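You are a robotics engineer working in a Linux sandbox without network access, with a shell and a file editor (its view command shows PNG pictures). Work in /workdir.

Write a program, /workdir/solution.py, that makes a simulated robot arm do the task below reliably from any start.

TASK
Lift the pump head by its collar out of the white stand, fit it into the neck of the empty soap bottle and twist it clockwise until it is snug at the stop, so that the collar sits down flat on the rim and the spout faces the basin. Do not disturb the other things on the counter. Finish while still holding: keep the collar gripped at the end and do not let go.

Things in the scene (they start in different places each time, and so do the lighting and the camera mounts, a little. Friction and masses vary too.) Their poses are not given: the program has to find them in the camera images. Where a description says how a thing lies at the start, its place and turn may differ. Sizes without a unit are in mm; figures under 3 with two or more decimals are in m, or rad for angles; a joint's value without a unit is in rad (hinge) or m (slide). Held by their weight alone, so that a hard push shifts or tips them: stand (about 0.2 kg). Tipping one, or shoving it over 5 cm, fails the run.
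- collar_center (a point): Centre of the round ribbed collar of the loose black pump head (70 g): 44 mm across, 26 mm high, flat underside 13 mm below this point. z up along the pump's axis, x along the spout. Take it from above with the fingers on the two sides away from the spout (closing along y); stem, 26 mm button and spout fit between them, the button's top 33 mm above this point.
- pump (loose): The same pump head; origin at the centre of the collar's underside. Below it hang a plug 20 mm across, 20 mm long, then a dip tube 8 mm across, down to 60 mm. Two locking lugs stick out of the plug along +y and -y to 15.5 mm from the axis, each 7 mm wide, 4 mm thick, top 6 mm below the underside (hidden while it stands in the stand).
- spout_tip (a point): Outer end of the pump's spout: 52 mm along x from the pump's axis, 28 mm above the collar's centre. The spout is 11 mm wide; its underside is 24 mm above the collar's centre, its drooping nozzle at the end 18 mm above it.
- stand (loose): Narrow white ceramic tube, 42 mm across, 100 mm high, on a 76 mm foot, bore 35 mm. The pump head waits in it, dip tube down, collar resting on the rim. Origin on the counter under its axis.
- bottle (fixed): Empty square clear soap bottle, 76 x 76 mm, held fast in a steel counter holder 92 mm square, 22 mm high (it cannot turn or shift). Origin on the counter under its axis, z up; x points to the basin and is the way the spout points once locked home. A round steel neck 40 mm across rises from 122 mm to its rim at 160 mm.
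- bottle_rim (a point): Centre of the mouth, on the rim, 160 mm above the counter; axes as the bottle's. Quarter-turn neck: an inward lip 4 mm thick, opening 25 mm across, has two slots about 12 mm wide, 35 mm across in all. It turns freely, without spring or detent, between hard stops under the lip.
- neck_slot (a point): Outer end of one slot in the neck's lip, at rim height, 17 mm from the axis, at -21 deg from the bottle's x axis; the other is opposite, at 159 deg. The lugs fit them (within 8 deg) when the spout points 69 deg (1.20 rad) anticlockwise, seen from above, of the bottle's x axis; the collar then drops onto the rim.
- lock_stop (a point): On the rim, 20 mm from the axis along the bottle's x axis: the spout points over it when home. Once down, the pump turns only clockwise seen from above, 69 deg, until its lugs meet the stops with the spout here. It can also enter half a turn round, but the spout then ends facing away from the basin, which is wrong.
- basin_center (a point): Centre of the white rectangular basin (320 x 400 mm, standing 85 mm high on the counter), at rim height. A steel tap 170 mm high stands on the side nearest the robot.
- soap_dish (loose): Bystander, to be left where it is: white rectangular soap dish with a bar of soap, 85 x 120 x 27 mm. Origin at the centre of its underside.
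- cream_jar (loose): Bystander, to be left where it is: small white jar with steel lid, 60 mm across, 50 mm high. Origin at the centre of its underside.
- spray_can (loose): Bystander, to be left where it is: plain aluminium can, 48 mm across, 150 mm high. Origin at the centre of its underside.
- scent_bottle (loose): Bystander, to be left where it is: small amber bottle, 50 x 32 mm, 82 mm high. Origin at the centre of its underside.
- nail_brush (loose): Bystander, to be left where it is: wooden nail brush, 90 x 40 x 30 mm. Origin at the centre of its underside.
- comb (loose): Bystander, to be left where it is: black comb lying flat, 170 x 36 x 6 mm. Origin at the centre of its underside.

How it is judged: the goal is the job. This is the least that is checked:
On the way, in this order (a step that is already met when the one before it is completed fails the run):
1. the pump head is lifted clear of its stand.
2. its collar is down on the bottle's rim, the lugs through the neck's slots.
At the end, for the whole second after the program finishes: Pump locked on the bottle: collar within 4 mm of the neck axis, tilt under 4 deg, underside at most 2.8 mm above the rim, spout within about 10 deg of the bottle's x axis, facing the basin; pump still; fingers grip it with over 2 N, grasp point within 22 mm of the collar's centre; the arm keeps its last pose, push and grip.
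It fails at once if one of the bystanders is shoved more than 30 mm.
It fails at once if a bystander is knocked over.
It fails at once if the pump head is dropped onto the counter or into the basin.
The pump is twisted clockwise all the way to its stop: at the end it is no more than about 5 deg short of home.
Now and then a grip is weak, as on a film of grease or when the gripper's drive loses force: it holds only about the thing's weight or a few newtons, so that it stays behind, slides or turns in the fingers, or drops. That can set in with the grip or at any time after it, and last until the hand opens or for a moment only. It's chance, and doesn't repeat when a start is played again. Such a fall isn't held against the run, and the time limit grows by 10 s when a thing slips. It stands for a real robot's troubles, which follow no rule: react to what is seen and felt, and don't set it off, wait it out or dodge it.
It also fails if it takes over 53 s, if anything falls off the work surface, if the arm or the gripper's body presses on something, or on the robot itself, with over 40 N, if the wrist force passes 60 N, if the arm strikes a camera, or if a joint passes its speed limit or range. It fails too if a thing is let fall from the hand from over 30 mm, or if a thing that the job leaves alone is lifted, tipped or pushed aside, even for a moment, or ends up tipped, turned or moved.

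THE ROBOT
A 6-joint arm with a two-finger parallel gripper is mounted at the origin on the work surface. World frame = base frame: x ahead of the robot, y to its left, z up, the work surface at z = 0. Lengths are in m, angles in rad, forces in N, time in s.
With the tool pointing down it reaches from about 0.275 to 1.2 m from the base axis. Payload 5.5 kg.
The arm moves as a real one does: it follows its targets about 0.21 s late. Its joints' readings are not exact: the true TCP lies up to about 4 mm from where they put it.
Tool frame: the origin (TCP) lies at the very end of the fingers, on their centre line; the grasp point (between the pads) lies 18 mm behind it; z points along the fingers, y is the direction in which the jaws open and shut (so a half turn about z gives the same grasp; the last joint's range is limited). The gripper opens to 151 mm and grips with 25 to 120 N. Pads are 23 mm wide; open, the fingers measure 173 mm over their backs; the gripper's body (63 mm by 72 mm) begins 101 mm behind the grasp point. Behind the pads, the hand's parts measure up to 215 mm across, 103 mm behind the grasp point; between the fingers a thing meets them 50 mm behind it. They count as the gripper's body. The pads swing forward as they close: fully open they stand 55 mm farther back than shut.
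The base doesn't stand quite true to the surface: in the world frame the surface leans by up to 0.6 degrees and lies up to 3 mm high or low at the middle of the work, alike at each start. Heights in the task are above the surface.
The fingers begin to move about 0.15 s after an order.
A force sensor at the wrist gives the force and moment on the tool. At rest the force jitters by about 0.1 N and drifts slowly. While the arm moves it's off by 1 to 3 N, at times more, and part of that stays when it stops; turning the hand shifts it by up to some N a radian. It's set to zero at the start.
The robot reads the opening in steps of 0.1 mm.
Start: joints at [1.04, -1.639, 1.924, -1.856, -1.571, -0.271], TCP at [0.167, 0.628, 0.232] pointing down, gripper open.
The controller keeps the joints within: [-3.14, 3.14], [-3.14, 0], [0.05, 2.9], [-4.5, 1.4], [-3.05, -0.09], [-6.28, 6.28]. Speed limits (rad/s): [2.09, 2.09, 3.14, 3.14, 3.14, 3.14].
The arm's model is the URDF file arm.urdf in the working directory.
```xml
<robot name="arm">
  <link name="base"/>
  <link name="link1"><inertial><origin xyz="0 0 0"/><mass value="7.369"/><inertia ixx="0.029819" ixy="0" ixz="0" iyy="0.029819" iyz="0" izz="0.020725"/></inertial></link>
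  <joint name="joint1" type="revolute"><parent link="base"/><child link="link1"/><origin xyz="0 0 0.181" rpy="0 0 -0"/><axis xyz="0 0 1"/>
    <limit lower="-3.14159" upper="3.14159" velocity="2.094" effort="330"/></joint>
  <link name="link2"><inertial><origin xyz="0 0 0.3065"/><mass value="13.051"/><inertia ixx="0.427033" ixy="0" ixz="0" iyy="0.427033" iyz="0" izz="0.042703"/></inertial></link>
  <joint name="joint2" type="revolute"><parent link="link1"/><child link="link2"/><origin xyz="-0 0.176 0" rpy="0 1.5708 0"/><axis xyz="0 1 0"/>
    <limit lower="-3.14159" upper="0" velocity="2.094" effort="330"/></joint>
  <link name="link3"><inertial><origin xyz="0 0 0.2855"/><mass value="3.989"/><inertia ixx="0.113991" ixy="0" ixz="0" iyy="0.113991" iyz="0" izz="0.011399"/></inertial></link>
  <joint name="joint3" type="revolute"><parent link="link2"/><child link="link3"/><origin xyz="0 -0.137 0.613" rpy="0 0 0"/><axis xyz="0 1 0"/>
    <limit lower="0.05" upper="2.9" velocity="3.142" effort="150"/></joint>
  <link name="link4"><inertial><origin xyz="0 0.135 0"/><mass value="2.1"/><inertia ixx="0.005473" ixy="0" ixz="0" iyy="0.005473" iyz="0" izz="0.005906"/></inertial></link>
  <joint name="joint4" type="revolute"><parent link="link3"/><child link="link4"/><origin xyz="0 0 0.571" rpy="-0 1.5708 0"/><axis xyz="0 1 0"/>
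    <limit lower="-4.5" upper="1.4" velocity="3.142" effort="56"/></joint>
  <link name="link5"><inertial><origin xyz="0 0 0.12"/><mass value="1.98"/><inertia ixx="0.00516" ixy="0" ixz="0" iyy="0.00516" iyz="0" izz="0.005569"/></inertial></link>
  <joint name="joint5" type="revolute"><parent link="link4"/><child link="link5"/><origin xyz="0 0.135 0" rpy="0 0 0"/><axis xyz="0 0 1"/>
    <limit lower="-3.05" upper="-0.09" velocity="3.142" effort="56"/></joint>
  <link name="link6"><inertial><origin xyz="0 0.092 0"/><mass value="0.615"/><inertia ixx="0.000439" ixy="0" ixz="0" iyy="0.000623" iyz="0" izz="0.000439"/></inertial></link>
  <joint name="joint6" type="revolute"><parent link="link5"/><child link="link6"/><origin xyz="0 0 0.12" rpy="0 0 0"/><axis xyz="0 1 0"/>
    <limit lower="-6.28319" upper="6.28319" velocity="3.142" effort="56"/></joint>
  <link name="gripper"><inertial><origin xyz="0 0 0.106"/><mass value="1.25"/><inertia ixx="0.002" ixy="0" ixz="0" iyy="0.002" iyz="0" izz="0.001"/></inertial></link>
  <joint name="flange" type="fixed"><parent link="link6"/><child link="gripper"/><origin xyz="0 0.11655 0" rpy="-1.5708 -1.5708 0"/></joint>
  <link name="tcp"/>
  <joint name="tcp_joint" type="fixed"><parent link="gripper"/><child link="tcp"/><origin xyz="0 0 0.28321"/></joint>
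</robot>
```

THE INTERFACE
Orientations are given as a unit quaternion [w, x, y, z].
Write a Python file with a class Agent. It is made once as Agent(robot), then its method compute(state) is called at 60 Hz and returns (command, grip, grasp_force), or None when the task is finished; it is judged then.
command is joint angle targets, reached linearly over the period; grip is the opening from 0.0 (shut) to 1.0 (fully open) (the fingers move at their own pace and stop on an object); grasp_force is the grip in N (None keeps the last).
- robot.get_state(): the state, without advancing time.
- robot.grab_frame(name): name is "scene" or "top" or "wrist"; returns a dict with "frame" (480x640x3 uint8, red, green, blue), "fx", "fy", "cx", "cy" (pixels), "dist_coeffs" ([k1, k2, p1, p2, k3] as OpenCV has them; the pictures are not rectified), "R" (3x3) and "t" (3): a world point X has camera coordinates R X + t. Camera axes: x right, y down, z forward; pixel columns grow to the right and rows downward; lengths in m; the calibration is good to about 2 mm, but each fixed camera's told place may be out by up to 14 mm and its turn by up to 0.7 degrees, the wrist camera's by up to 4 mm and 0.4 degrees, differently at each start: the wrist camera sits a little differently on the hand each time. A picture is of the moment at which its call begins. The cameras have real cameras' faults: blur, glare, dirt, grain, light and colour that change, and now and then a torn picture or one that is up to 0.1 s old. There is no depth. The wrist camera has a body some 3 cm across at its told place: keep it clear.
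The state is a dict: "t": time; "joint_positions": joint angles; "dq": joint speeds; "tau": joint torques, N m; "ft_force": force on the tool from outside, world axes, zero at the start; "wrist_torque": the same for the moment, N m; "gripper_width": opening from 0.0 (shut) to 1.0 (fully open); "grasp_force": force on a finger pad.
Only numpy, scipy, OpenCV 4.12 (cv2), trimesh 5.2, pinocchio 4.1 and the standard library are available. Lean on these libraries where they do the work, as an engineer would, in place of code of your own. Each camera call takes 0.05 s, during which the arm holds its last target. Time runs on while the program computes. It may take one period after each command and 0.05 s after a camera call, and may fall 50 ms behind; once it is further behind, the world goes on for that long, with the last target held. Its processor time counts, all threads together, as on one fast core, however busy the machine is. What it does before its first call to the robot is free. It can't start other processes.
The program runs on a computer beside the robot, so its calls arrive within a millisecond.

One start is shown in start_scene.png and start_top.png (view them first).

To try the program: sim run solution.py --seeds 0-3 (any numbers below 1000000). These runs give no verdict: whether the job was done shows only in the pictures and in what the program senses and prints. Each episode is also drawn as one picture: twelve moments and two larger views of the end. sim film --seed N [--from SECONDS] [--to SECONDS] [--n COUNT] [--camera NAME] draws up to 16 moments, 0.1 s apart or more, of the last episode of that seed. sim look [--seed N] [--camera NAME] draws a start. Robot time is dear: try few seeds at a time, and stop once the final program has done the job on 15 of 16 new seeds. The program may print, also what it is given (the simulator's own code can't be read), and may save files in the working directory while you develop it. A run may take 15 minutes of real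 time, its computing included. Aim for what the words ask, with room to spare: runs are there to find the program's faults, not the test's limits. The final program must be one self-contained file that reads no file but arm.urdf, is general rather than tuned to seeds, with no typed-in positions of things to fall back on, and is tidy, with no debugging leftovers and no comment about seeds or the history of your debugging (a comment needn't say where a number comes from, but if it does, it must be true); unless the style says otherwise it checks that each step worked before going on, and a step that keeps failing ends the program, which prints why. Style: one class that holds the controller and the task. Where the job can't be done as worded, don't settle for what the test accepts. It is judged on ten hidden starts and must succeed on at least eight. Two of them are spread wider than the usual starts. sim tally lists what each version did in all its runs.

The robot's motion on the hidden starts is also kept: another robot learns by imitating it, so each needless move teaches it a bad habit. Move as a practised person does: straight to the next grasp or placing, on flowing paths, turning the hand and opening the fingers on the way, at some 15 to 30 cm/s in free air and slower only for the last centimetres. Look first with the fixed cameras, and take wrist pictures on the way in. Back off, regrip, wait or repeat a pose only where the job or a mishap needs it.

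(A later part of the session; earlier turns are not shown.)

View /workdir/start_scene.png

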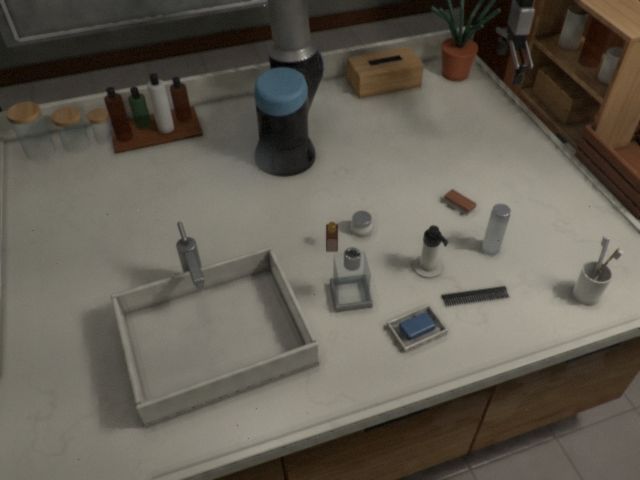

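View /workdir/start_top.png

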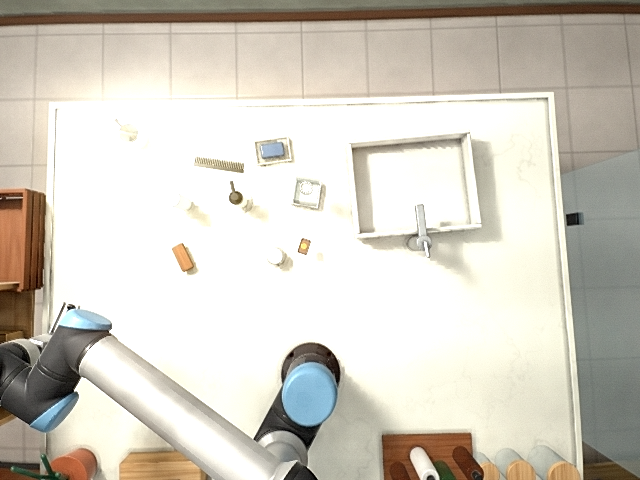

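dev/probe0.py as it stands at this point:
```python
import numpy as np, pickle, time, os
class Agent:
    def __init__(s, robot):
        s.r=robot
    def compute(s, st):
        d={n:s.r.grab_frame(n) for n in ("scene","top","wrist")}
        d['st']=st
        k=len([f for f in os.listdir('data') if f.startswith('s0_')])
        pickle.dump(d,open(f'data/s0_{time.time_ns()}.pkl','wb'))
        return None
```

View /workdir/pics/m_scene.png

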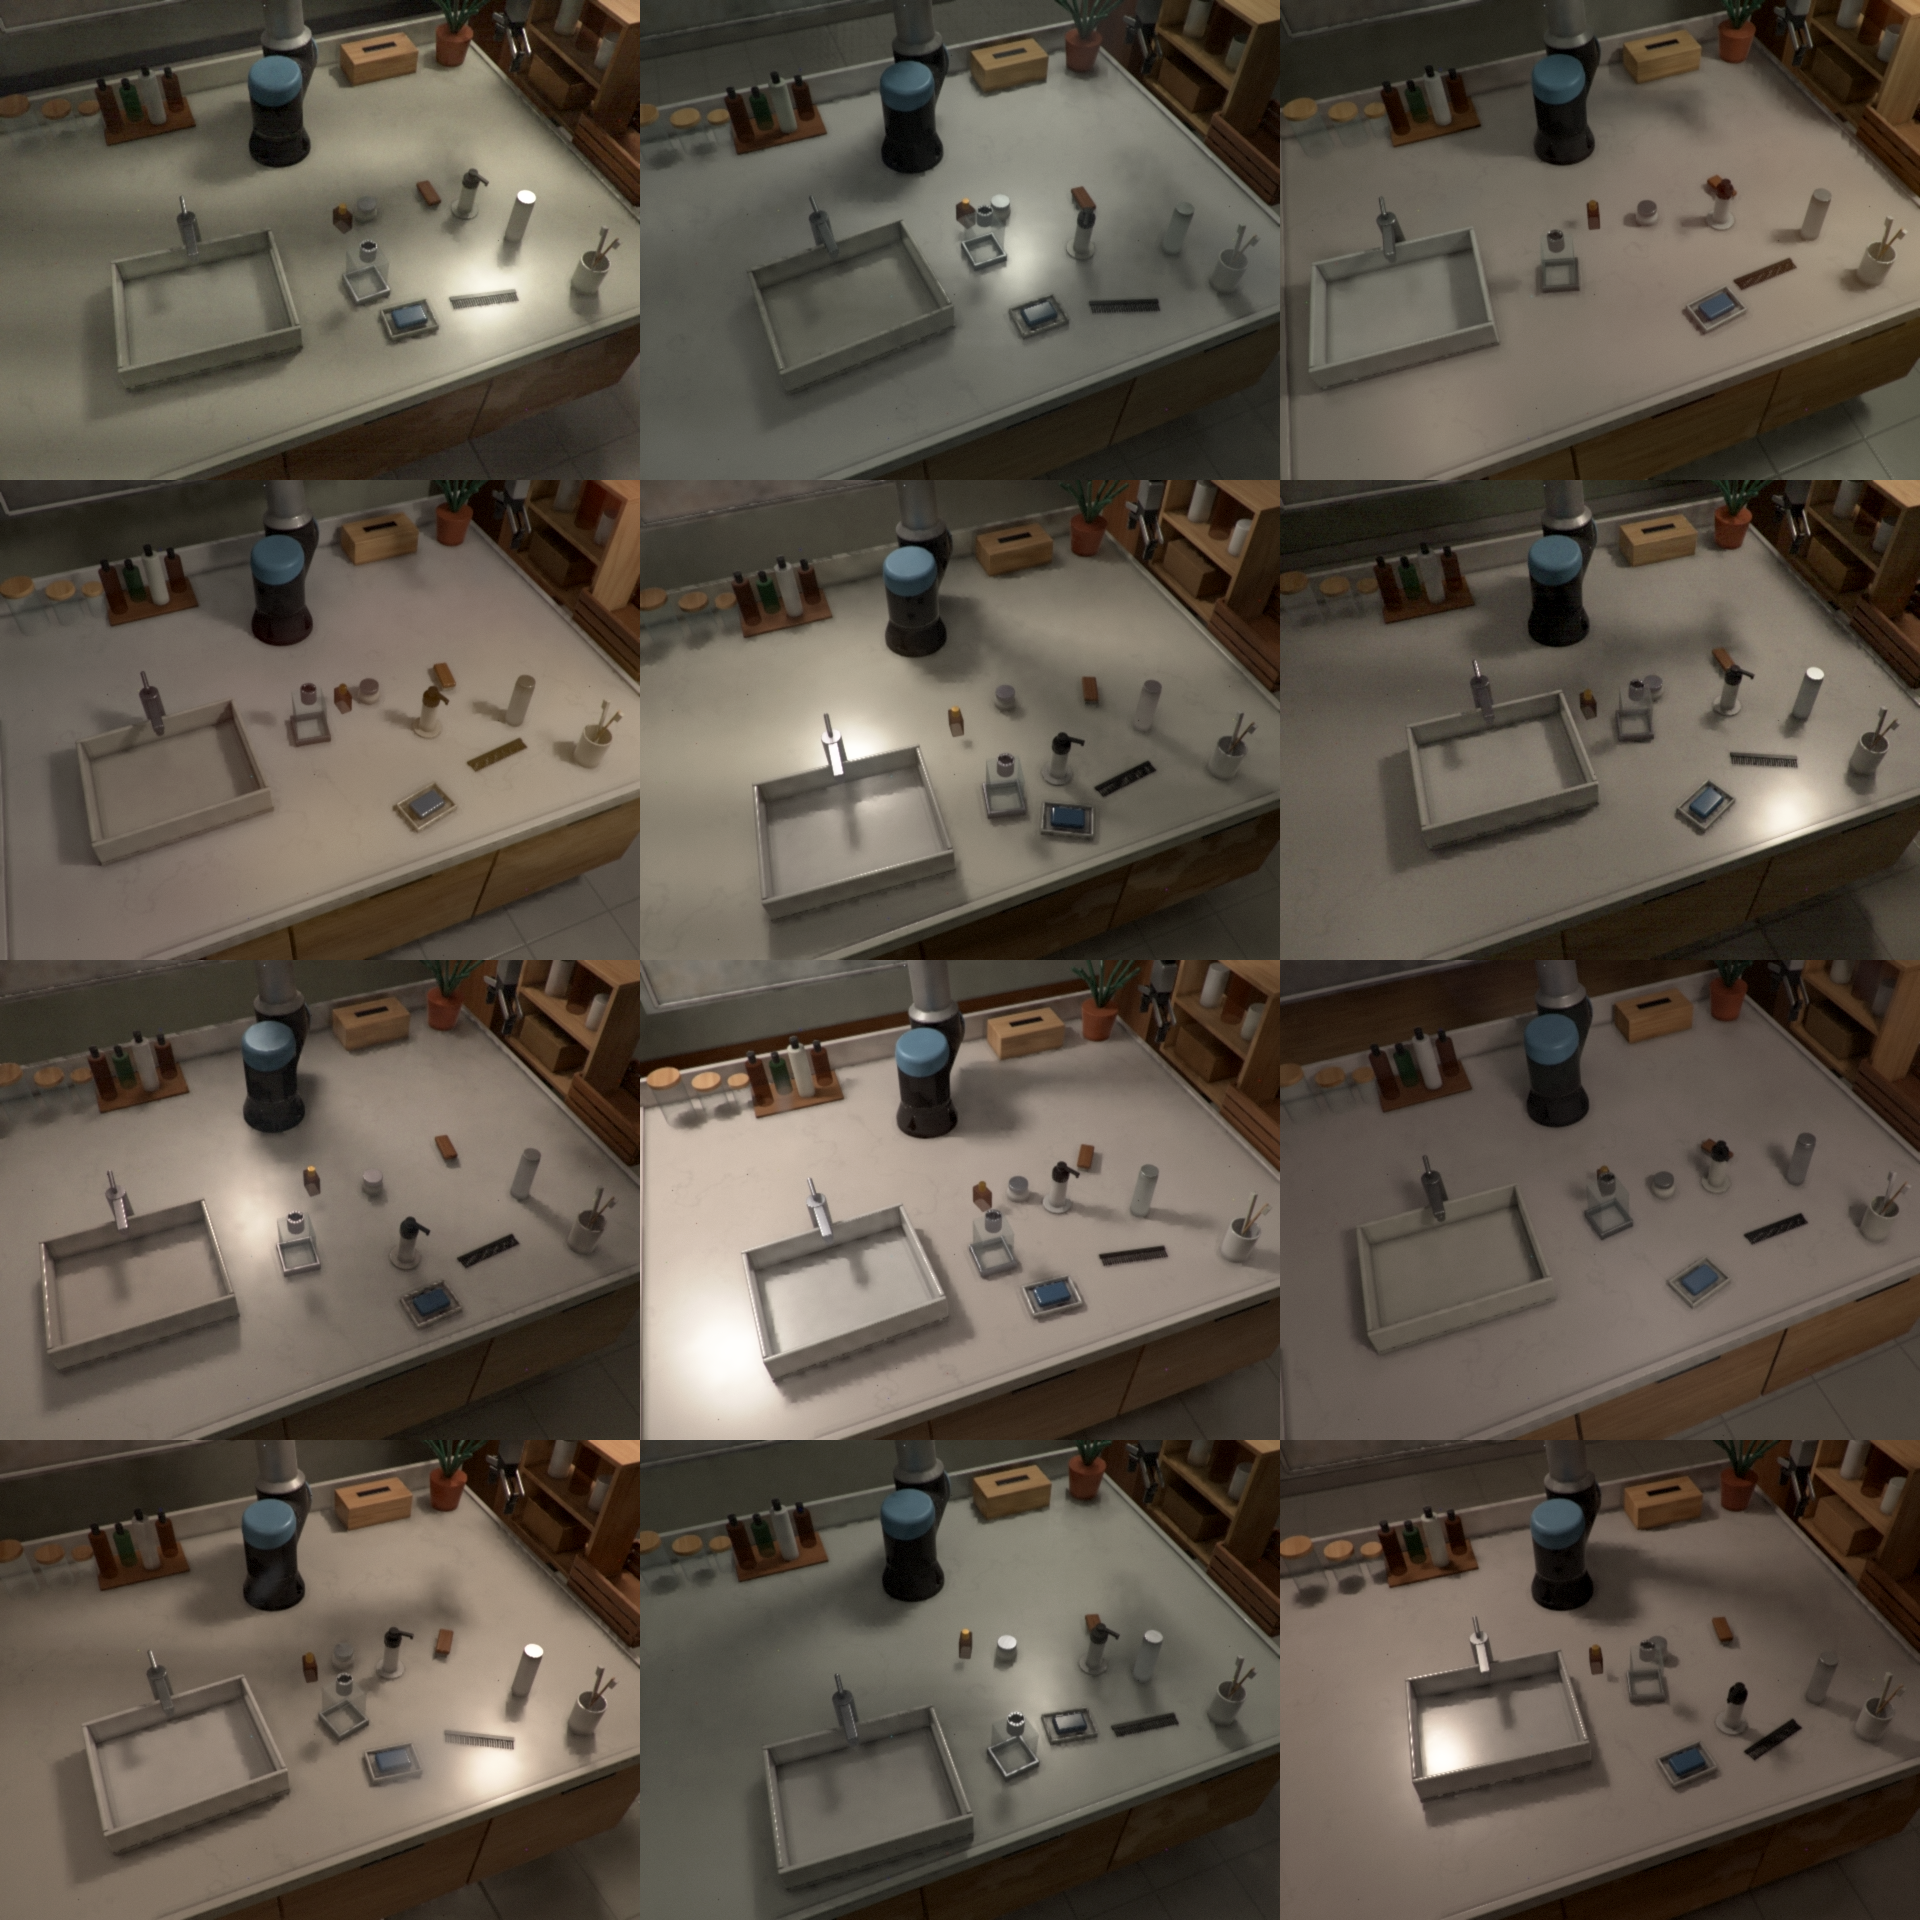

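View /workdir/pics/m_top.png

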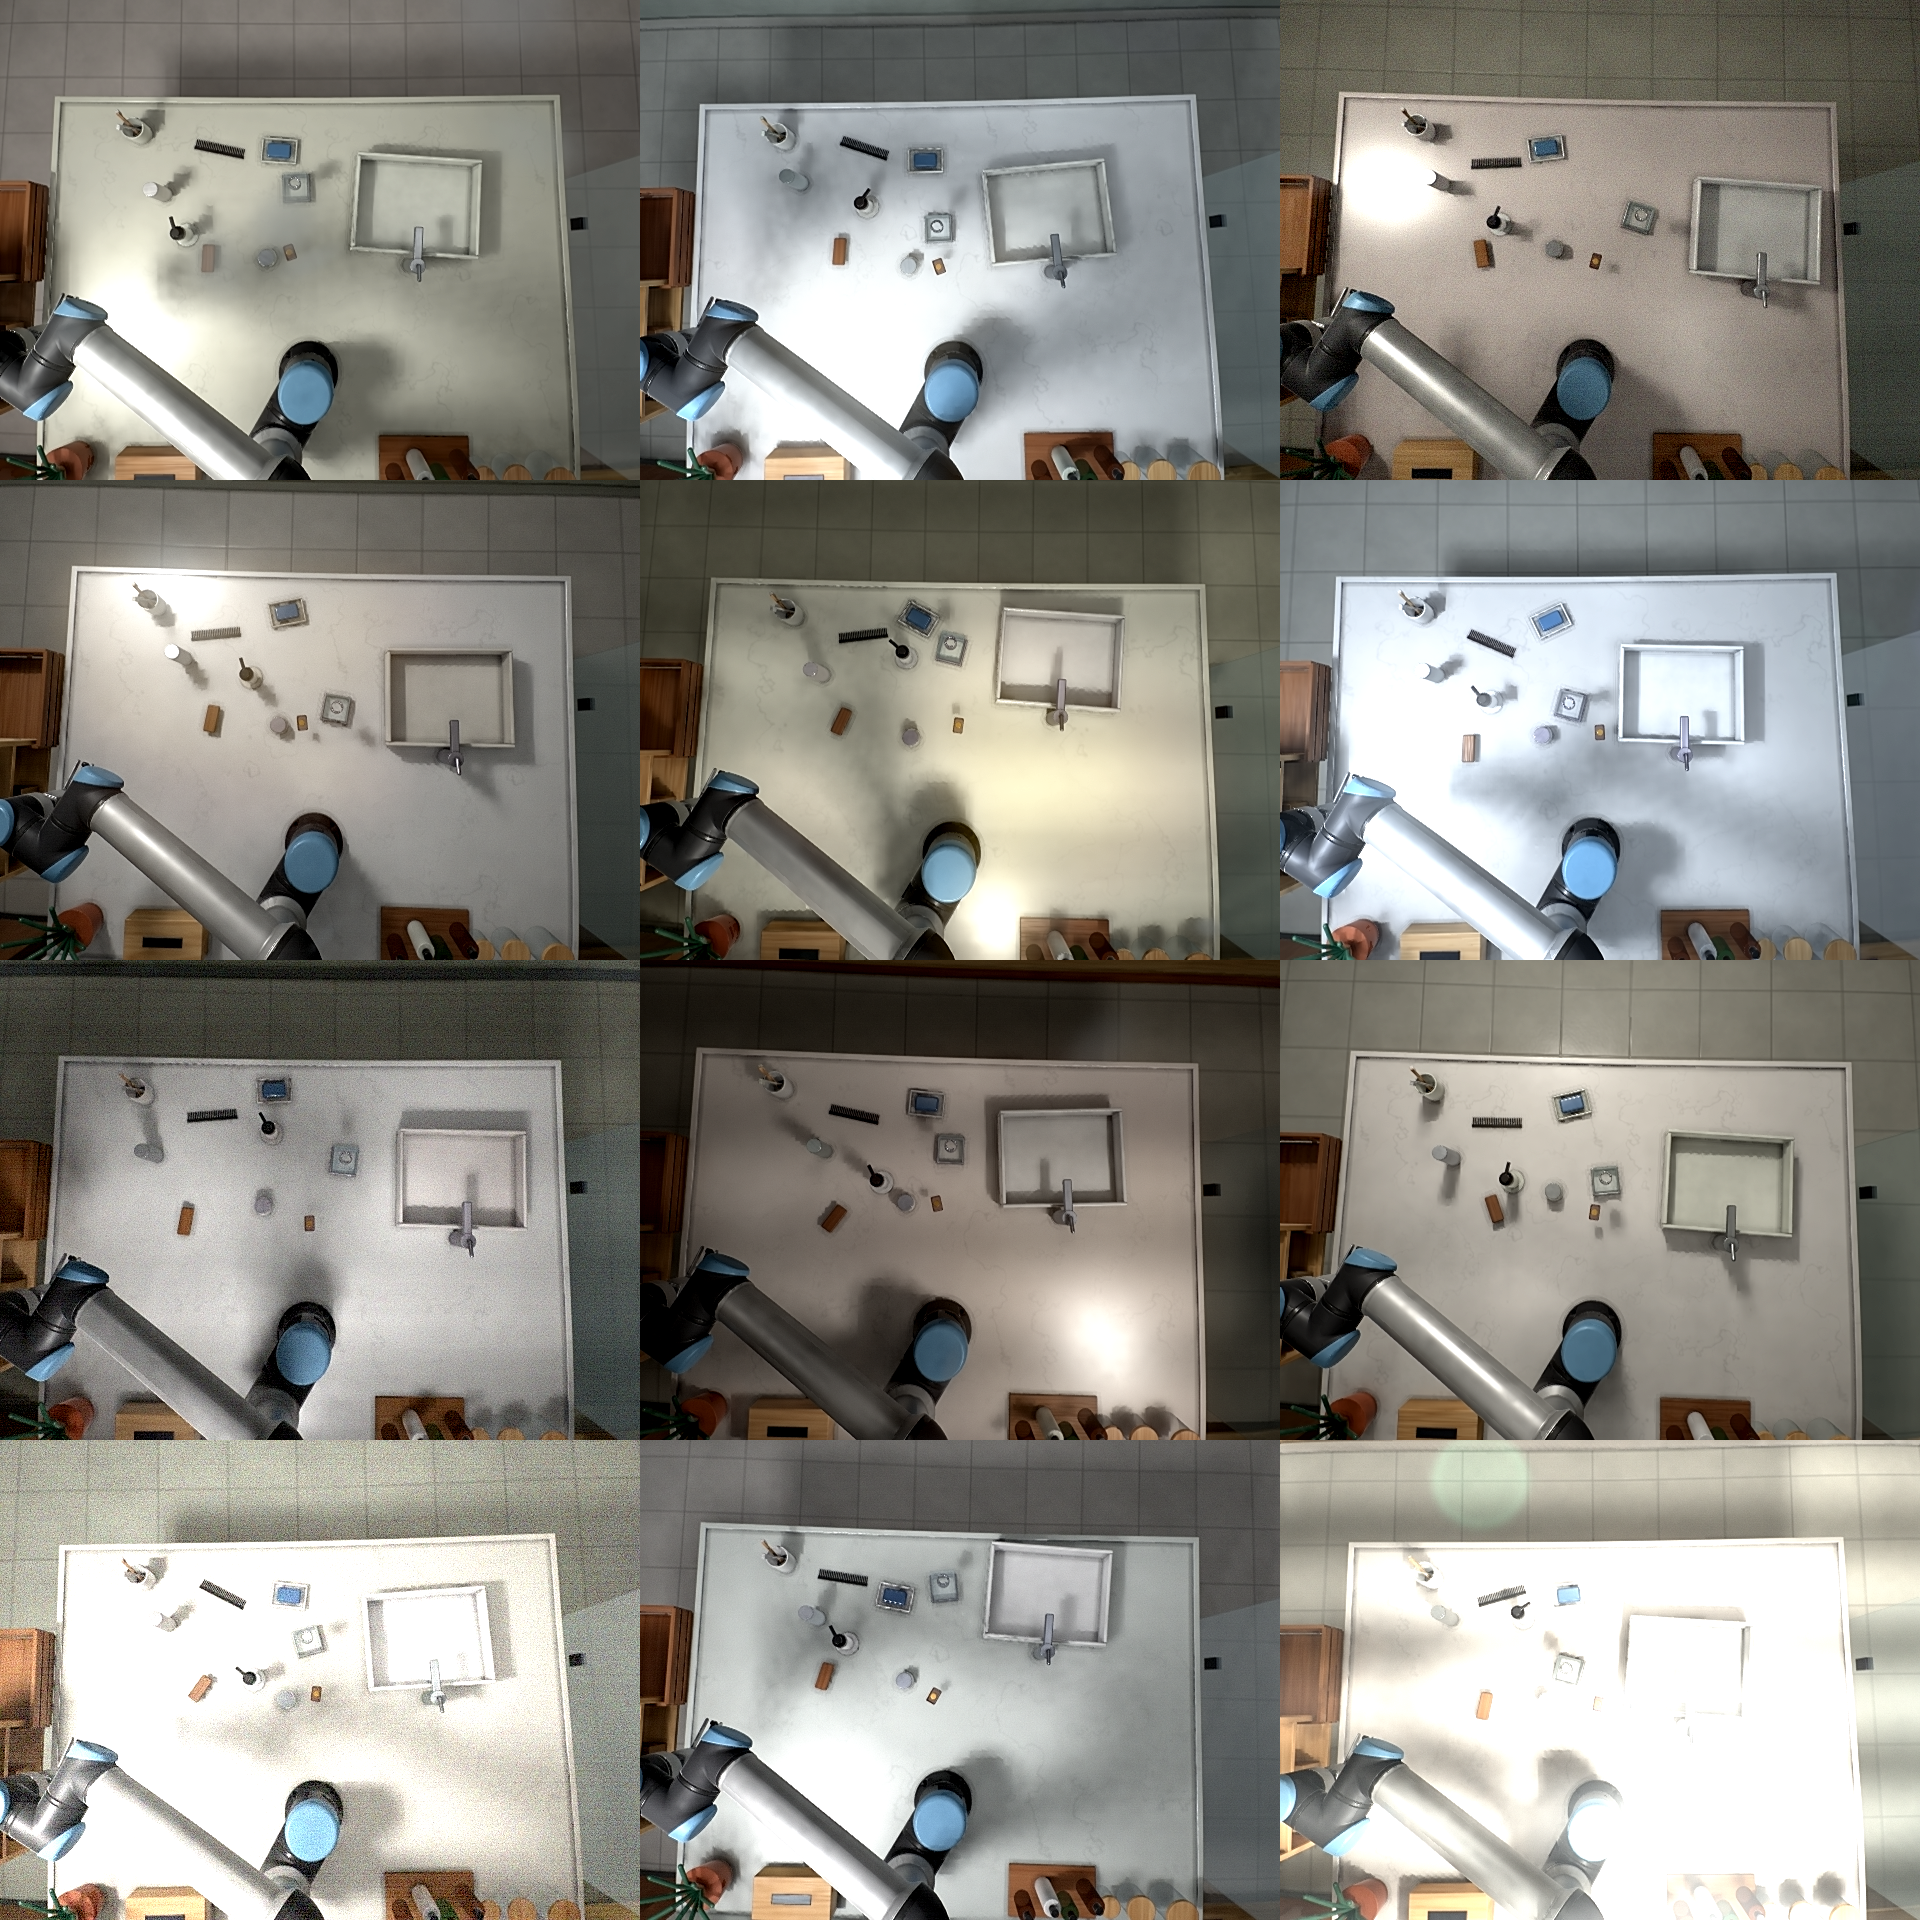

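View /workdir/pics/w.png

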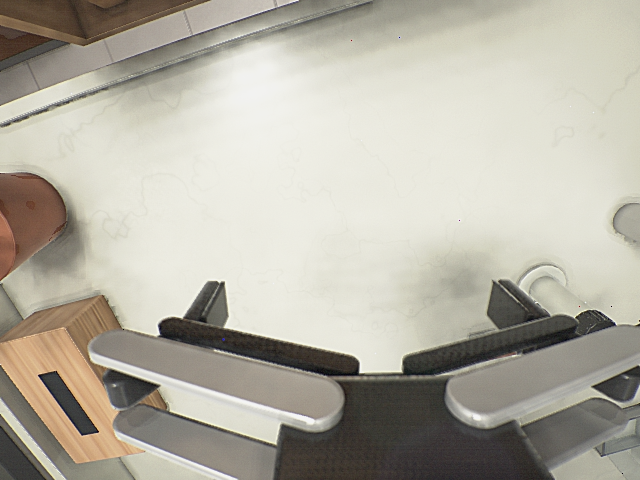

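```bash
cd /workdir; cat > dev/z.py <<'E'
import pickle,cv2,numpy as np,pinocchio as pin
m=pin.buildModelFromUrdf('arm.urdf');d=m.createData()
D=[pickle.load(open(f'data/init_{i}.pkl','rb')) for i in range(12)]
for i in (0,1,2):
    pin.framesForwardKinematics(m,d,D[i]['st']['joint_positions']);T=d.oMf[m.getFrameId('tcp')]
    w=D[i]['wrist'];C=pin.SE3(w['R'],w['t']).inverse()
    np.set_printoptions(precision=5,suppress=True)
    print(T.homogeneous,'\n',(T.inverse()*C).homogeneous)
c=[(0,366,265),(1,345,230),(8,328,235),(11,367,225)]
p=[(0,468,195),(2,443,200),(8,438,205),(11,452,265)]
f=lambda L:np.hstack([cv2.resize(D[i]['scene']['frame'][y-55:y+55,x-45:x+45,::-1],None,fx=4,fy=4,interpolation=cv2.INTER_CUBIC) for i,x,y in L])
cv2.imwrite('pics/z.png',np.clip(np.vstack([f(c),f(p)])*1.4,0,255))
cv2.imwrite('pics/w.png',np.vstack([np.hstack([D[i*3+j]['wrist']['frame'][240:420,:,::-1] for j in range(3)]) for i in range(4)]))
E
python3 dev/z.py
```

View /workdir/pics/z.png

View /workdir/pics/w.png

```text
[[ 0.25686  0.96645 -0.       0.16699]
 [ 0.96645 -0.25686 -0.00002  0.62819]
 [-0.00002  0.      -1.       0.232  ]
 [ 0.       0.       0.       1.     ]] 
 [[-0.00014 -0.93602 -0.35194  0.09607]
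 [ 1.      -0.00007 -0.00021 -0.02186]
 [ 0.00017 -0.35194  0.93602 -0.22315]
 [ 0.       0.       0.       1.     ]]
[[ 0.25688  0.96644  0.       0.16699]
 [ 0.96644 -0.25688 -0.       0.6282 ]
 [-0.       0.      -1.       0.23201]
 [ 0.       0.       0.       1.     ]] 
 [[-0.00012 -0.93602 -0.35195  0.09606]
 [ 1.      -0.00005 -0.0002  -0.02185]
 [ 0.00017 -0.35195  0.93602 -0.22315]
 [ 0.       0.       0.       1.     ]]
[[ 0.25688  0.96644  0.       0.16697]
 [ 0.96644 -0.25688 -0.00003  0.6282 ]
 [-0.00003  0.00001 -1.       0.232  ]
 [ 0.       0.       0.       1.     ]] 
 [[-0.00013 -0.93603 -0.35193  0.09606]
 [ 1.      -0.00006 -0.00021 -0.02184]
 [ 0.00018 -0.35193  0.93603 -0.22316]
 [ 0.       0.       0.       1.     ]]
[ WARN:0@0.374] global loadsave.cpp:1063 imwrite_ Unsupported depth image for selected encoder is fallbacked to CV_8U.
```

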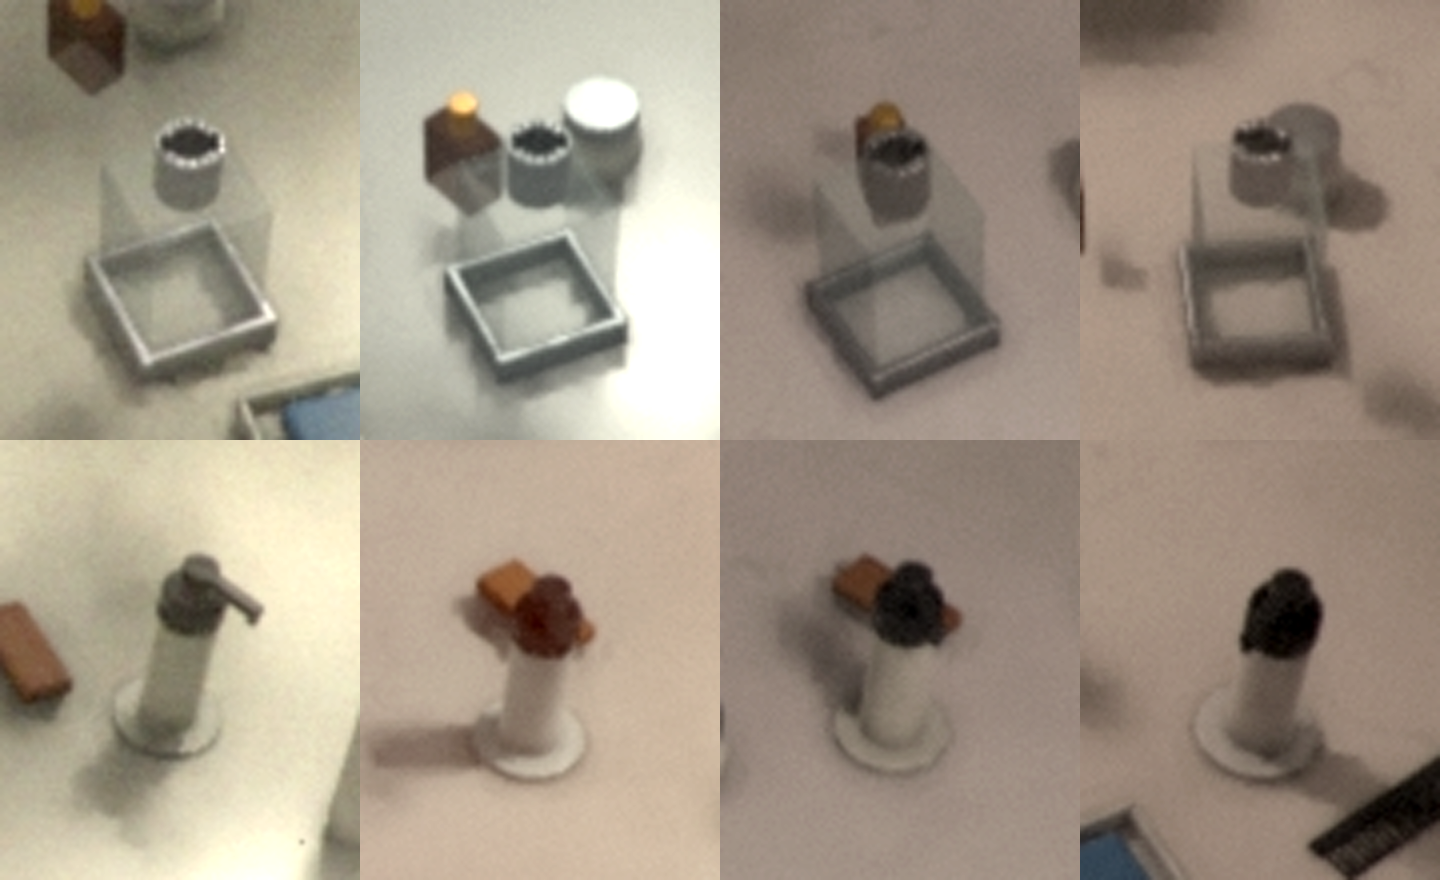

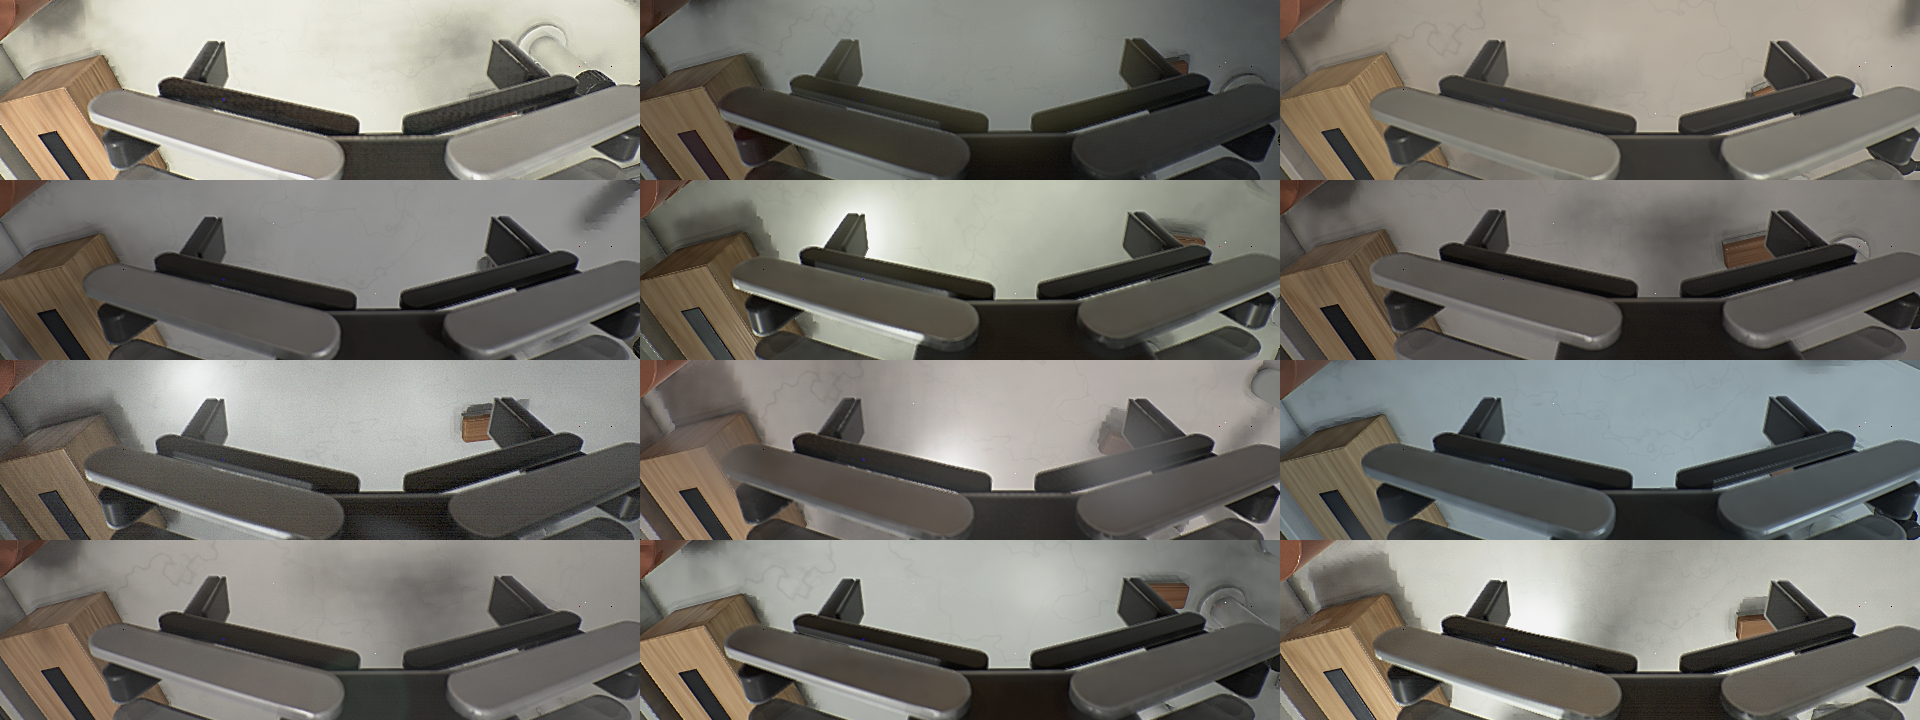

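```bash
cd /workdir; sim run dev/probe0.py --seeds 12-35 | grep -v peaks | tail -1; cd data; i=12; for f in $(ls s0_17*|sort); do mv $f init_$i.pkl; i=$((i+1)); done; cd ..
cat > dev/coarse.py <<'E'
import pickle,cv2,numpy as np,time,glob
cv2.setNumThreads(1)
def project(f,P):
    c=P@f['R'].T+f['t']; x=c[...,0]/c[...,2]; y=c[...,1]/c[...,2]
    r2=x*x+y*y;k=f['dist_coeffs'];d=1+r2*(k[0]+r2*(k[1]+r2*k[4]))
    return np.stack([f['fx']*x*d+f['cx'],f['fy']*y*d+f['cy']],-1)
STEP=.003
xs=np.arange(.15,1.1,STEP);ys=np.arange(-.9,.7,STEP)
GX,GY=np.meshgrid(xs,ys)
def sl(f,img,z):
    uv=project(f,np.stack([GX,GY,np.full_like(GX,z)],-1)).astype(np.float32)
    return cv2.remap(img,uv,None,cv2.INTER_LINEAR,borderMode=cv2.BORDER_REPLICATE)
def logim(f):
    return np.log(cv2.GaussianBlur(f['frame'].max(2).astype(np.float32),(0,0),.7)+12)
def shift(a,dx,dy):
    return np.roll(a,(-int(round(dy/STEP)),-int(round(dx/STEP))),(0,1))
def edges(s,eps=.02):
    gx=cv2.Sobel(s,-1,1,0)/8;gy=cv2.Sobel(s,-1,0,1)/8
    m=gx*gx+gy*gy+eps*eps
    return (gx*gx-gy*gy)/m,2*gx*gy/m
def along(e,a): return e[0]*np.float32(np.cos(2*a))+e[1]*np.float32(np.sin(2*a))
def linek(l,a):
    n=int(l/STEP/2)+2;k=np.zeros((2*n+1,2*n+1),np.float32)
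    t=np.linspace(-1,1,4*n)*l/STEP/2
    np.add.at(k,(np.rint(n+t*np.sin(a)).astype(int),np.rint(n+t*np.cos(a)).astype(int)),1/len(t));return k
def ring(e,r):
    A=np.linspace(0,2*np.pi,24,endpoint=False)
    return sum(shift(along(e,a),r*np.cos(a),r*np.sin(a)) for a in A)/len(A)
def rect(e,w,h,yaws):
    best=None
    out=[]
    for y in yaws:
        s=[]
        for a,d,l in((y,w/2,h),(y+np.pi/2,h/2,w)):
            m=cv2.filter2D(along(e,a),-1,linek(l*.9,a+np.pi/2))
            s+=[shift(m,k*d*np.cos(a),k*d*np.sin(a)) for k in(-1,1)]
        s=np.array(s);out.append((s.mean(0)+s.min(0))/2)
    out=np.array(out);return out.max(0),yaws[out.argmax(0)]
def dark(s,r0,r1):
    c=cv2.GaussianBlur(s,(0,0),r0/STEP);o=cv2.GaussianBlur(s,(0,0),.006/STEP)
    A=np.linspace(0,2*np.pi,12,endpoint=False)
    o=np.sort([shift(o,r1*np.cos(a),r1*np.sin(a)) for a in A],0)
    return o[:4].mean(0)-c
def peaks(s,n=3):
    s=s.copy();o=[]
    for _ in range(n):
        j,i=np.unravel_index(s.argmax(),s.shape);o.append((xs[i],ys[j],s[j,i],j,i));cv2.circle(s,(int(i),int(j)),25,-9,-1)
    return o
K=cv2.getStructuringElement(cv2.MORPH_ELLIPSE,(27,27))
if __name__=='__main__':
  ims=[]
  for i in range(len(glob.glob('data/init_*'))):
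    d=pickle.load(open(f'data/init_{i}.pkl','rb'));t0=time.time()
    P={};B={};Y={};S={}
    for n in('scene','top'):
        f=d[n];L=logim(f)
        e0=edges(sl(f,L,.004));e1=edges(sl(f,L,.016));sn=sl(f,L,.16)
        P[n]=np.minimum(dark(sl(f,L,.118),.009,.045),1.)+ring(e0,.038)*(n=='scene')
        r,Y[n]=rect(e1,.088,.088,np.radians(np.arange(0,90,7.5)))
        B[n]=r+ (.7*np.clip(dark(sn,.004,.018),0,.6) if n=='scene' else .5*ring(edges(sn),.018))
    p=P['scene']+cv2.dilate(P['top'],K);b=B['scene']+cv2.dilate(B['top'],K)
    pp=peaks(p,2);bb=peaks(b,2)
    f=lambda L:' '.join('(%.3f %.3f %.2f=%.2f+)'%(*q[:3],M[q[3],q[4]]) for q,M in L)
    print(i,'P',f([(q,P['scene']) for q in pp]),'B',f([(q,B['scene']) for q in bb]),'%.0f'%np.degrees(Y['scene'][bb[0][3],bb[0][4]]),'%.2f'%(time.time()-t0))
    im=d['scene']['frame'][...,::-1].copy()
    for q,z,c in((pp[0],.118,(0,0,255)),(bb[0],.16,(0,255,0))):
        cv2.circle(im,tuple(project(d['scene'],np.array([q[0],q[1],z])).astype(int)),14,c,1)
    ims.append(im[140:380,230:550])
  cv2.imwrite('pics/z.png',np.vstack([np.hstack(ims[i*6:i*6+6]) for i in range(len(ims)//6)]))
E
python3 dev/coarse.py
```

View /workdir/pics/z.png

```text
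24 run
0 P (0.420 0.417 1.88=1.01+) (0.774 0.573 1.19=0.83+) B (0.570 0.051 2.08=1.23+) (0.720 0.114 1.06=0.46+) 0 1.12
1 P (0.558 0.279 1.81=0.81+) (0.792 0.558 1.13=0.61+) B (0.471 0.042 2.20=1.19+) (0.714 0.096 1.08=0.63+) 0 1.00
2 P (0.459 0.306 1.97=0.97+) (0.774 0.567 1.43=0.70+) B (0.495 -0.150 1.87=1.00+) (0.480 0.309 0.94=0.16+) 75 1.09
3 P (0.549 0.222 1.31=0.81+) (0.501 -0.867 1.17=0.17+) B (0.444 -0.072 1.91=0.98+) (0.552 0.213 0.90=0.28+) 82 1.05
4 P (0.624 0.180 2.42=1.42+) (0.768 0.558 1.52=0.73+) B (0.651 0.021 1.80=1.03+) (0.657 0.159 1.16=0.39+) 75 1.04
5 P (0.474 0.321 1.67=1.28+) (0.780 0.543 1.28=0.85+) B (0.453 0.057 2.07=1.16+) (0.747 0.138 0.86=0.46+) 75 1.00
6 P (0.660 0.132 2.48=1.48+) (0.783 0.558 1.16=0.73+) B (0.561 -0.117 1.75=1.05+) (0.801 0.123 1.10=0.50+) 82 1.04
7 P (0.507 0.207 2.49=1.49+) (0.810 0.534 1.27=0.45+) B (0.609 -0.015 1.96=0.99+) (0.771 0.069 1.11=0.53+) 0 1.09
8 P (0.459 0.291 2.27=1.27+) (0.777 0.567 1.14=0.67+) B (0.471 -0.015 2.05=1.00+) (0.501 0.270 1.10=0.34+) 7 0.99
9 P (0.429 0.201 2.03=1.33+) (0.780 0.567 1.23=0.86+) B (0.546 0.021 2.13=1.29+) (0.720 0.087 0.85=0.45+) 15 1.10
10 P (0.522 0.360 1.93=0.93+) (0.798 0.573 1.29=0.80+) B (0.717 0.033 1.95=1.10+) (0.681 0.213 1.28=0.56+) 7 0.99
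11 P (0.636 0.243 2.10=1.43+) (0.762 0.300 0.89=0.89+) B (0.441 0.078 1.79=1.06+) (0.705 0.087 0.81=0.54+) 75 1.04
12 P (0.612 0.327 2.31=1.31+) (0.795 0.537 1.24=0.38+) B (0.525 -0.111 2.23=1.12+) (0.462 -0.069 0.97=0.09+) 75 0.98
13 P (0.465 0.336 2.62=1.62+) (0.513 -0.831 1.00=0.00+) B (0.645 0.060 1.62=0.90+) (0.480 0.324 1.04=0.35+) 15 1.02
14 P (0.579 0.303 1.86=1.23+) (0.795 0.537 1.35=0.96+) B (0.486 0.105 1.78=1.02+) (0.708 0.084 0.97=0.44+) 75 0.97
15 P (0.486 0.213 2.35=1.35+) (0.357 0.126 1.05=0.68+) B (0.612 0.057 1.63=0.90+) (0.486 0.234 1.07=0.28+) 82 0.97
16 P (0.363 0.432 1.90=0.90+) (0.357 0.351 1.36=0.36+) B (0.516 0.036 1.80=0.80+) (0.759 0.141 0.92=0.51+) 7 0.94
17 P (0.372 0.333 2.29=1.29+) (0.459 0.345 1.24=0.24+) B (0.450 0.066 1.93=0.85+) (0.513 0.111 1.11=0.02+) 82 0.91
18 P (0.603 0.177 2.28=1.28+) (0.807 0.561 1.34=0.65+) B (0.549 -0.147 2.08=1.11+) (0.741 0.111 1.06=0.50+) 0 1.07
19 P (0.492 0.177 2.30=1.30+) (0.789 0.555 1.26=0.84+) B (0.612 -0.033 2.27=1.20+) (0.699 0.099 1.14=0.57+) 0 1.09
20 P (0.687 0.207 2.42=1.42+) (0.795 0.546 1.14=0.52+) B (0.516 -0.069 1.90=0.97+) (0.789 0.120 0.97=0.41+) 15 1.03
21 P (0.462 0.270 2.03=1.31+) (0.783 0.561 1.23=0.72+) B (0.609 0.102 1.99=1.06+) (0.477 0.264 1.12=0.36+) 82 0.97
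22 P (0.624 0.189 1.96=0.96+) (0.777 0.561 1.24=0.74+) B (0.528 -0.135 1.75=0.86+) (0.771 0.132 1.02=0.44+) 75 0.95
23 P (0.576 0.324 2.10=1.10+) (0.462 -0.858 1.16=0.16+) B (0.474 0.006 2.01=1.04+) (0.759 0.081 0.96=0.55+) 15 0.96
24 P (0.504 0.402 2.37=1.37+) (0.783 0.540 1.70=0.96+) B (0.525 -0.099 2.27=1.27+) (0.708 0.111 0.96=0.50+) 75 0.98
25 P (0.573 0.195 2.28=1.28+) (0.444 -0.855 1.16=0.16+) B (0.552 -0.024 1.82=0.77+) (0.708 0.093 1.09=0.50+) 7 0.95
26 P (0.612 0.300 2.51=1.51+) (0.474 -0.777 1.19=0.19+) B (0.612 0.036 1.86=1.15+) (0.606 0.297 1.07=0.29+) 82 0.99
27 P (0.447 0.237 2.34=1.34+) (0.495 -0.840 1.17=0.17+) B (0.708 0.051 1.76=0.89+) (0.582 0.231 1.01=0.46+) 82 0.95
28 P (0.423 0.375 2.29=1.29+) (0.321 0.183 1.14=0.78+) B (0.597 0.099 1.56=0.82+) (0.741 0.135 0.86=0.40+) 7 1.01
29 P (0.477 0.363 2.36=1.36+) (0.480 -0.870 1.16=0.16+) B (0.561 -0.153 1.81=1.09+) (0.717 0.129 1.12=0.53+) 82 0.97
30 P (0.507 0.270 1.78=0.78+) (0.450 -0.873 1.16=0.16+) B (0.453 -0.171 1.98=1.03+) (0.771 0.066 0.88=0.40+) 82 1.00
31 P (0.489 0.330 2.46=1.46+) (0.723 -0.489 1.14=0.55+) B (0.606 0.063 1.67=0.93+) (0.477 0.321 1.09=0.28+) 75 0.96
32 P (0.453 0.183 1.43=1.03+) (0.783 0.537 1.28=0.96+) B (0.471 -0.138 2.13=1.12+) (0.756 0.096 1.13=0.59+) 0 0.94
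33 P (0.531 0.327 2.20=1.20+) (0.792 0.558 1.27=0.77+) B (0.492 -0.162 1.94=1.05+) (0.729 0.147 1.17=0.59+) 82 1.02
34 P (0.447 0.207 1.99=0.99+) (0.465 -0.852 1.01=0.01+) B (0.522 0.075 1.82=0.81+) (0.438 0.210 1.10=0.29+) 15 0.92
35 P (0.486 0.330 2.42=1.42+) (0.792 0.534 1.33=0.65+) B (0.417 -0.099 2.39=1.26+) (0.690 0.045 1.17=0.60+) 15 1.01
```

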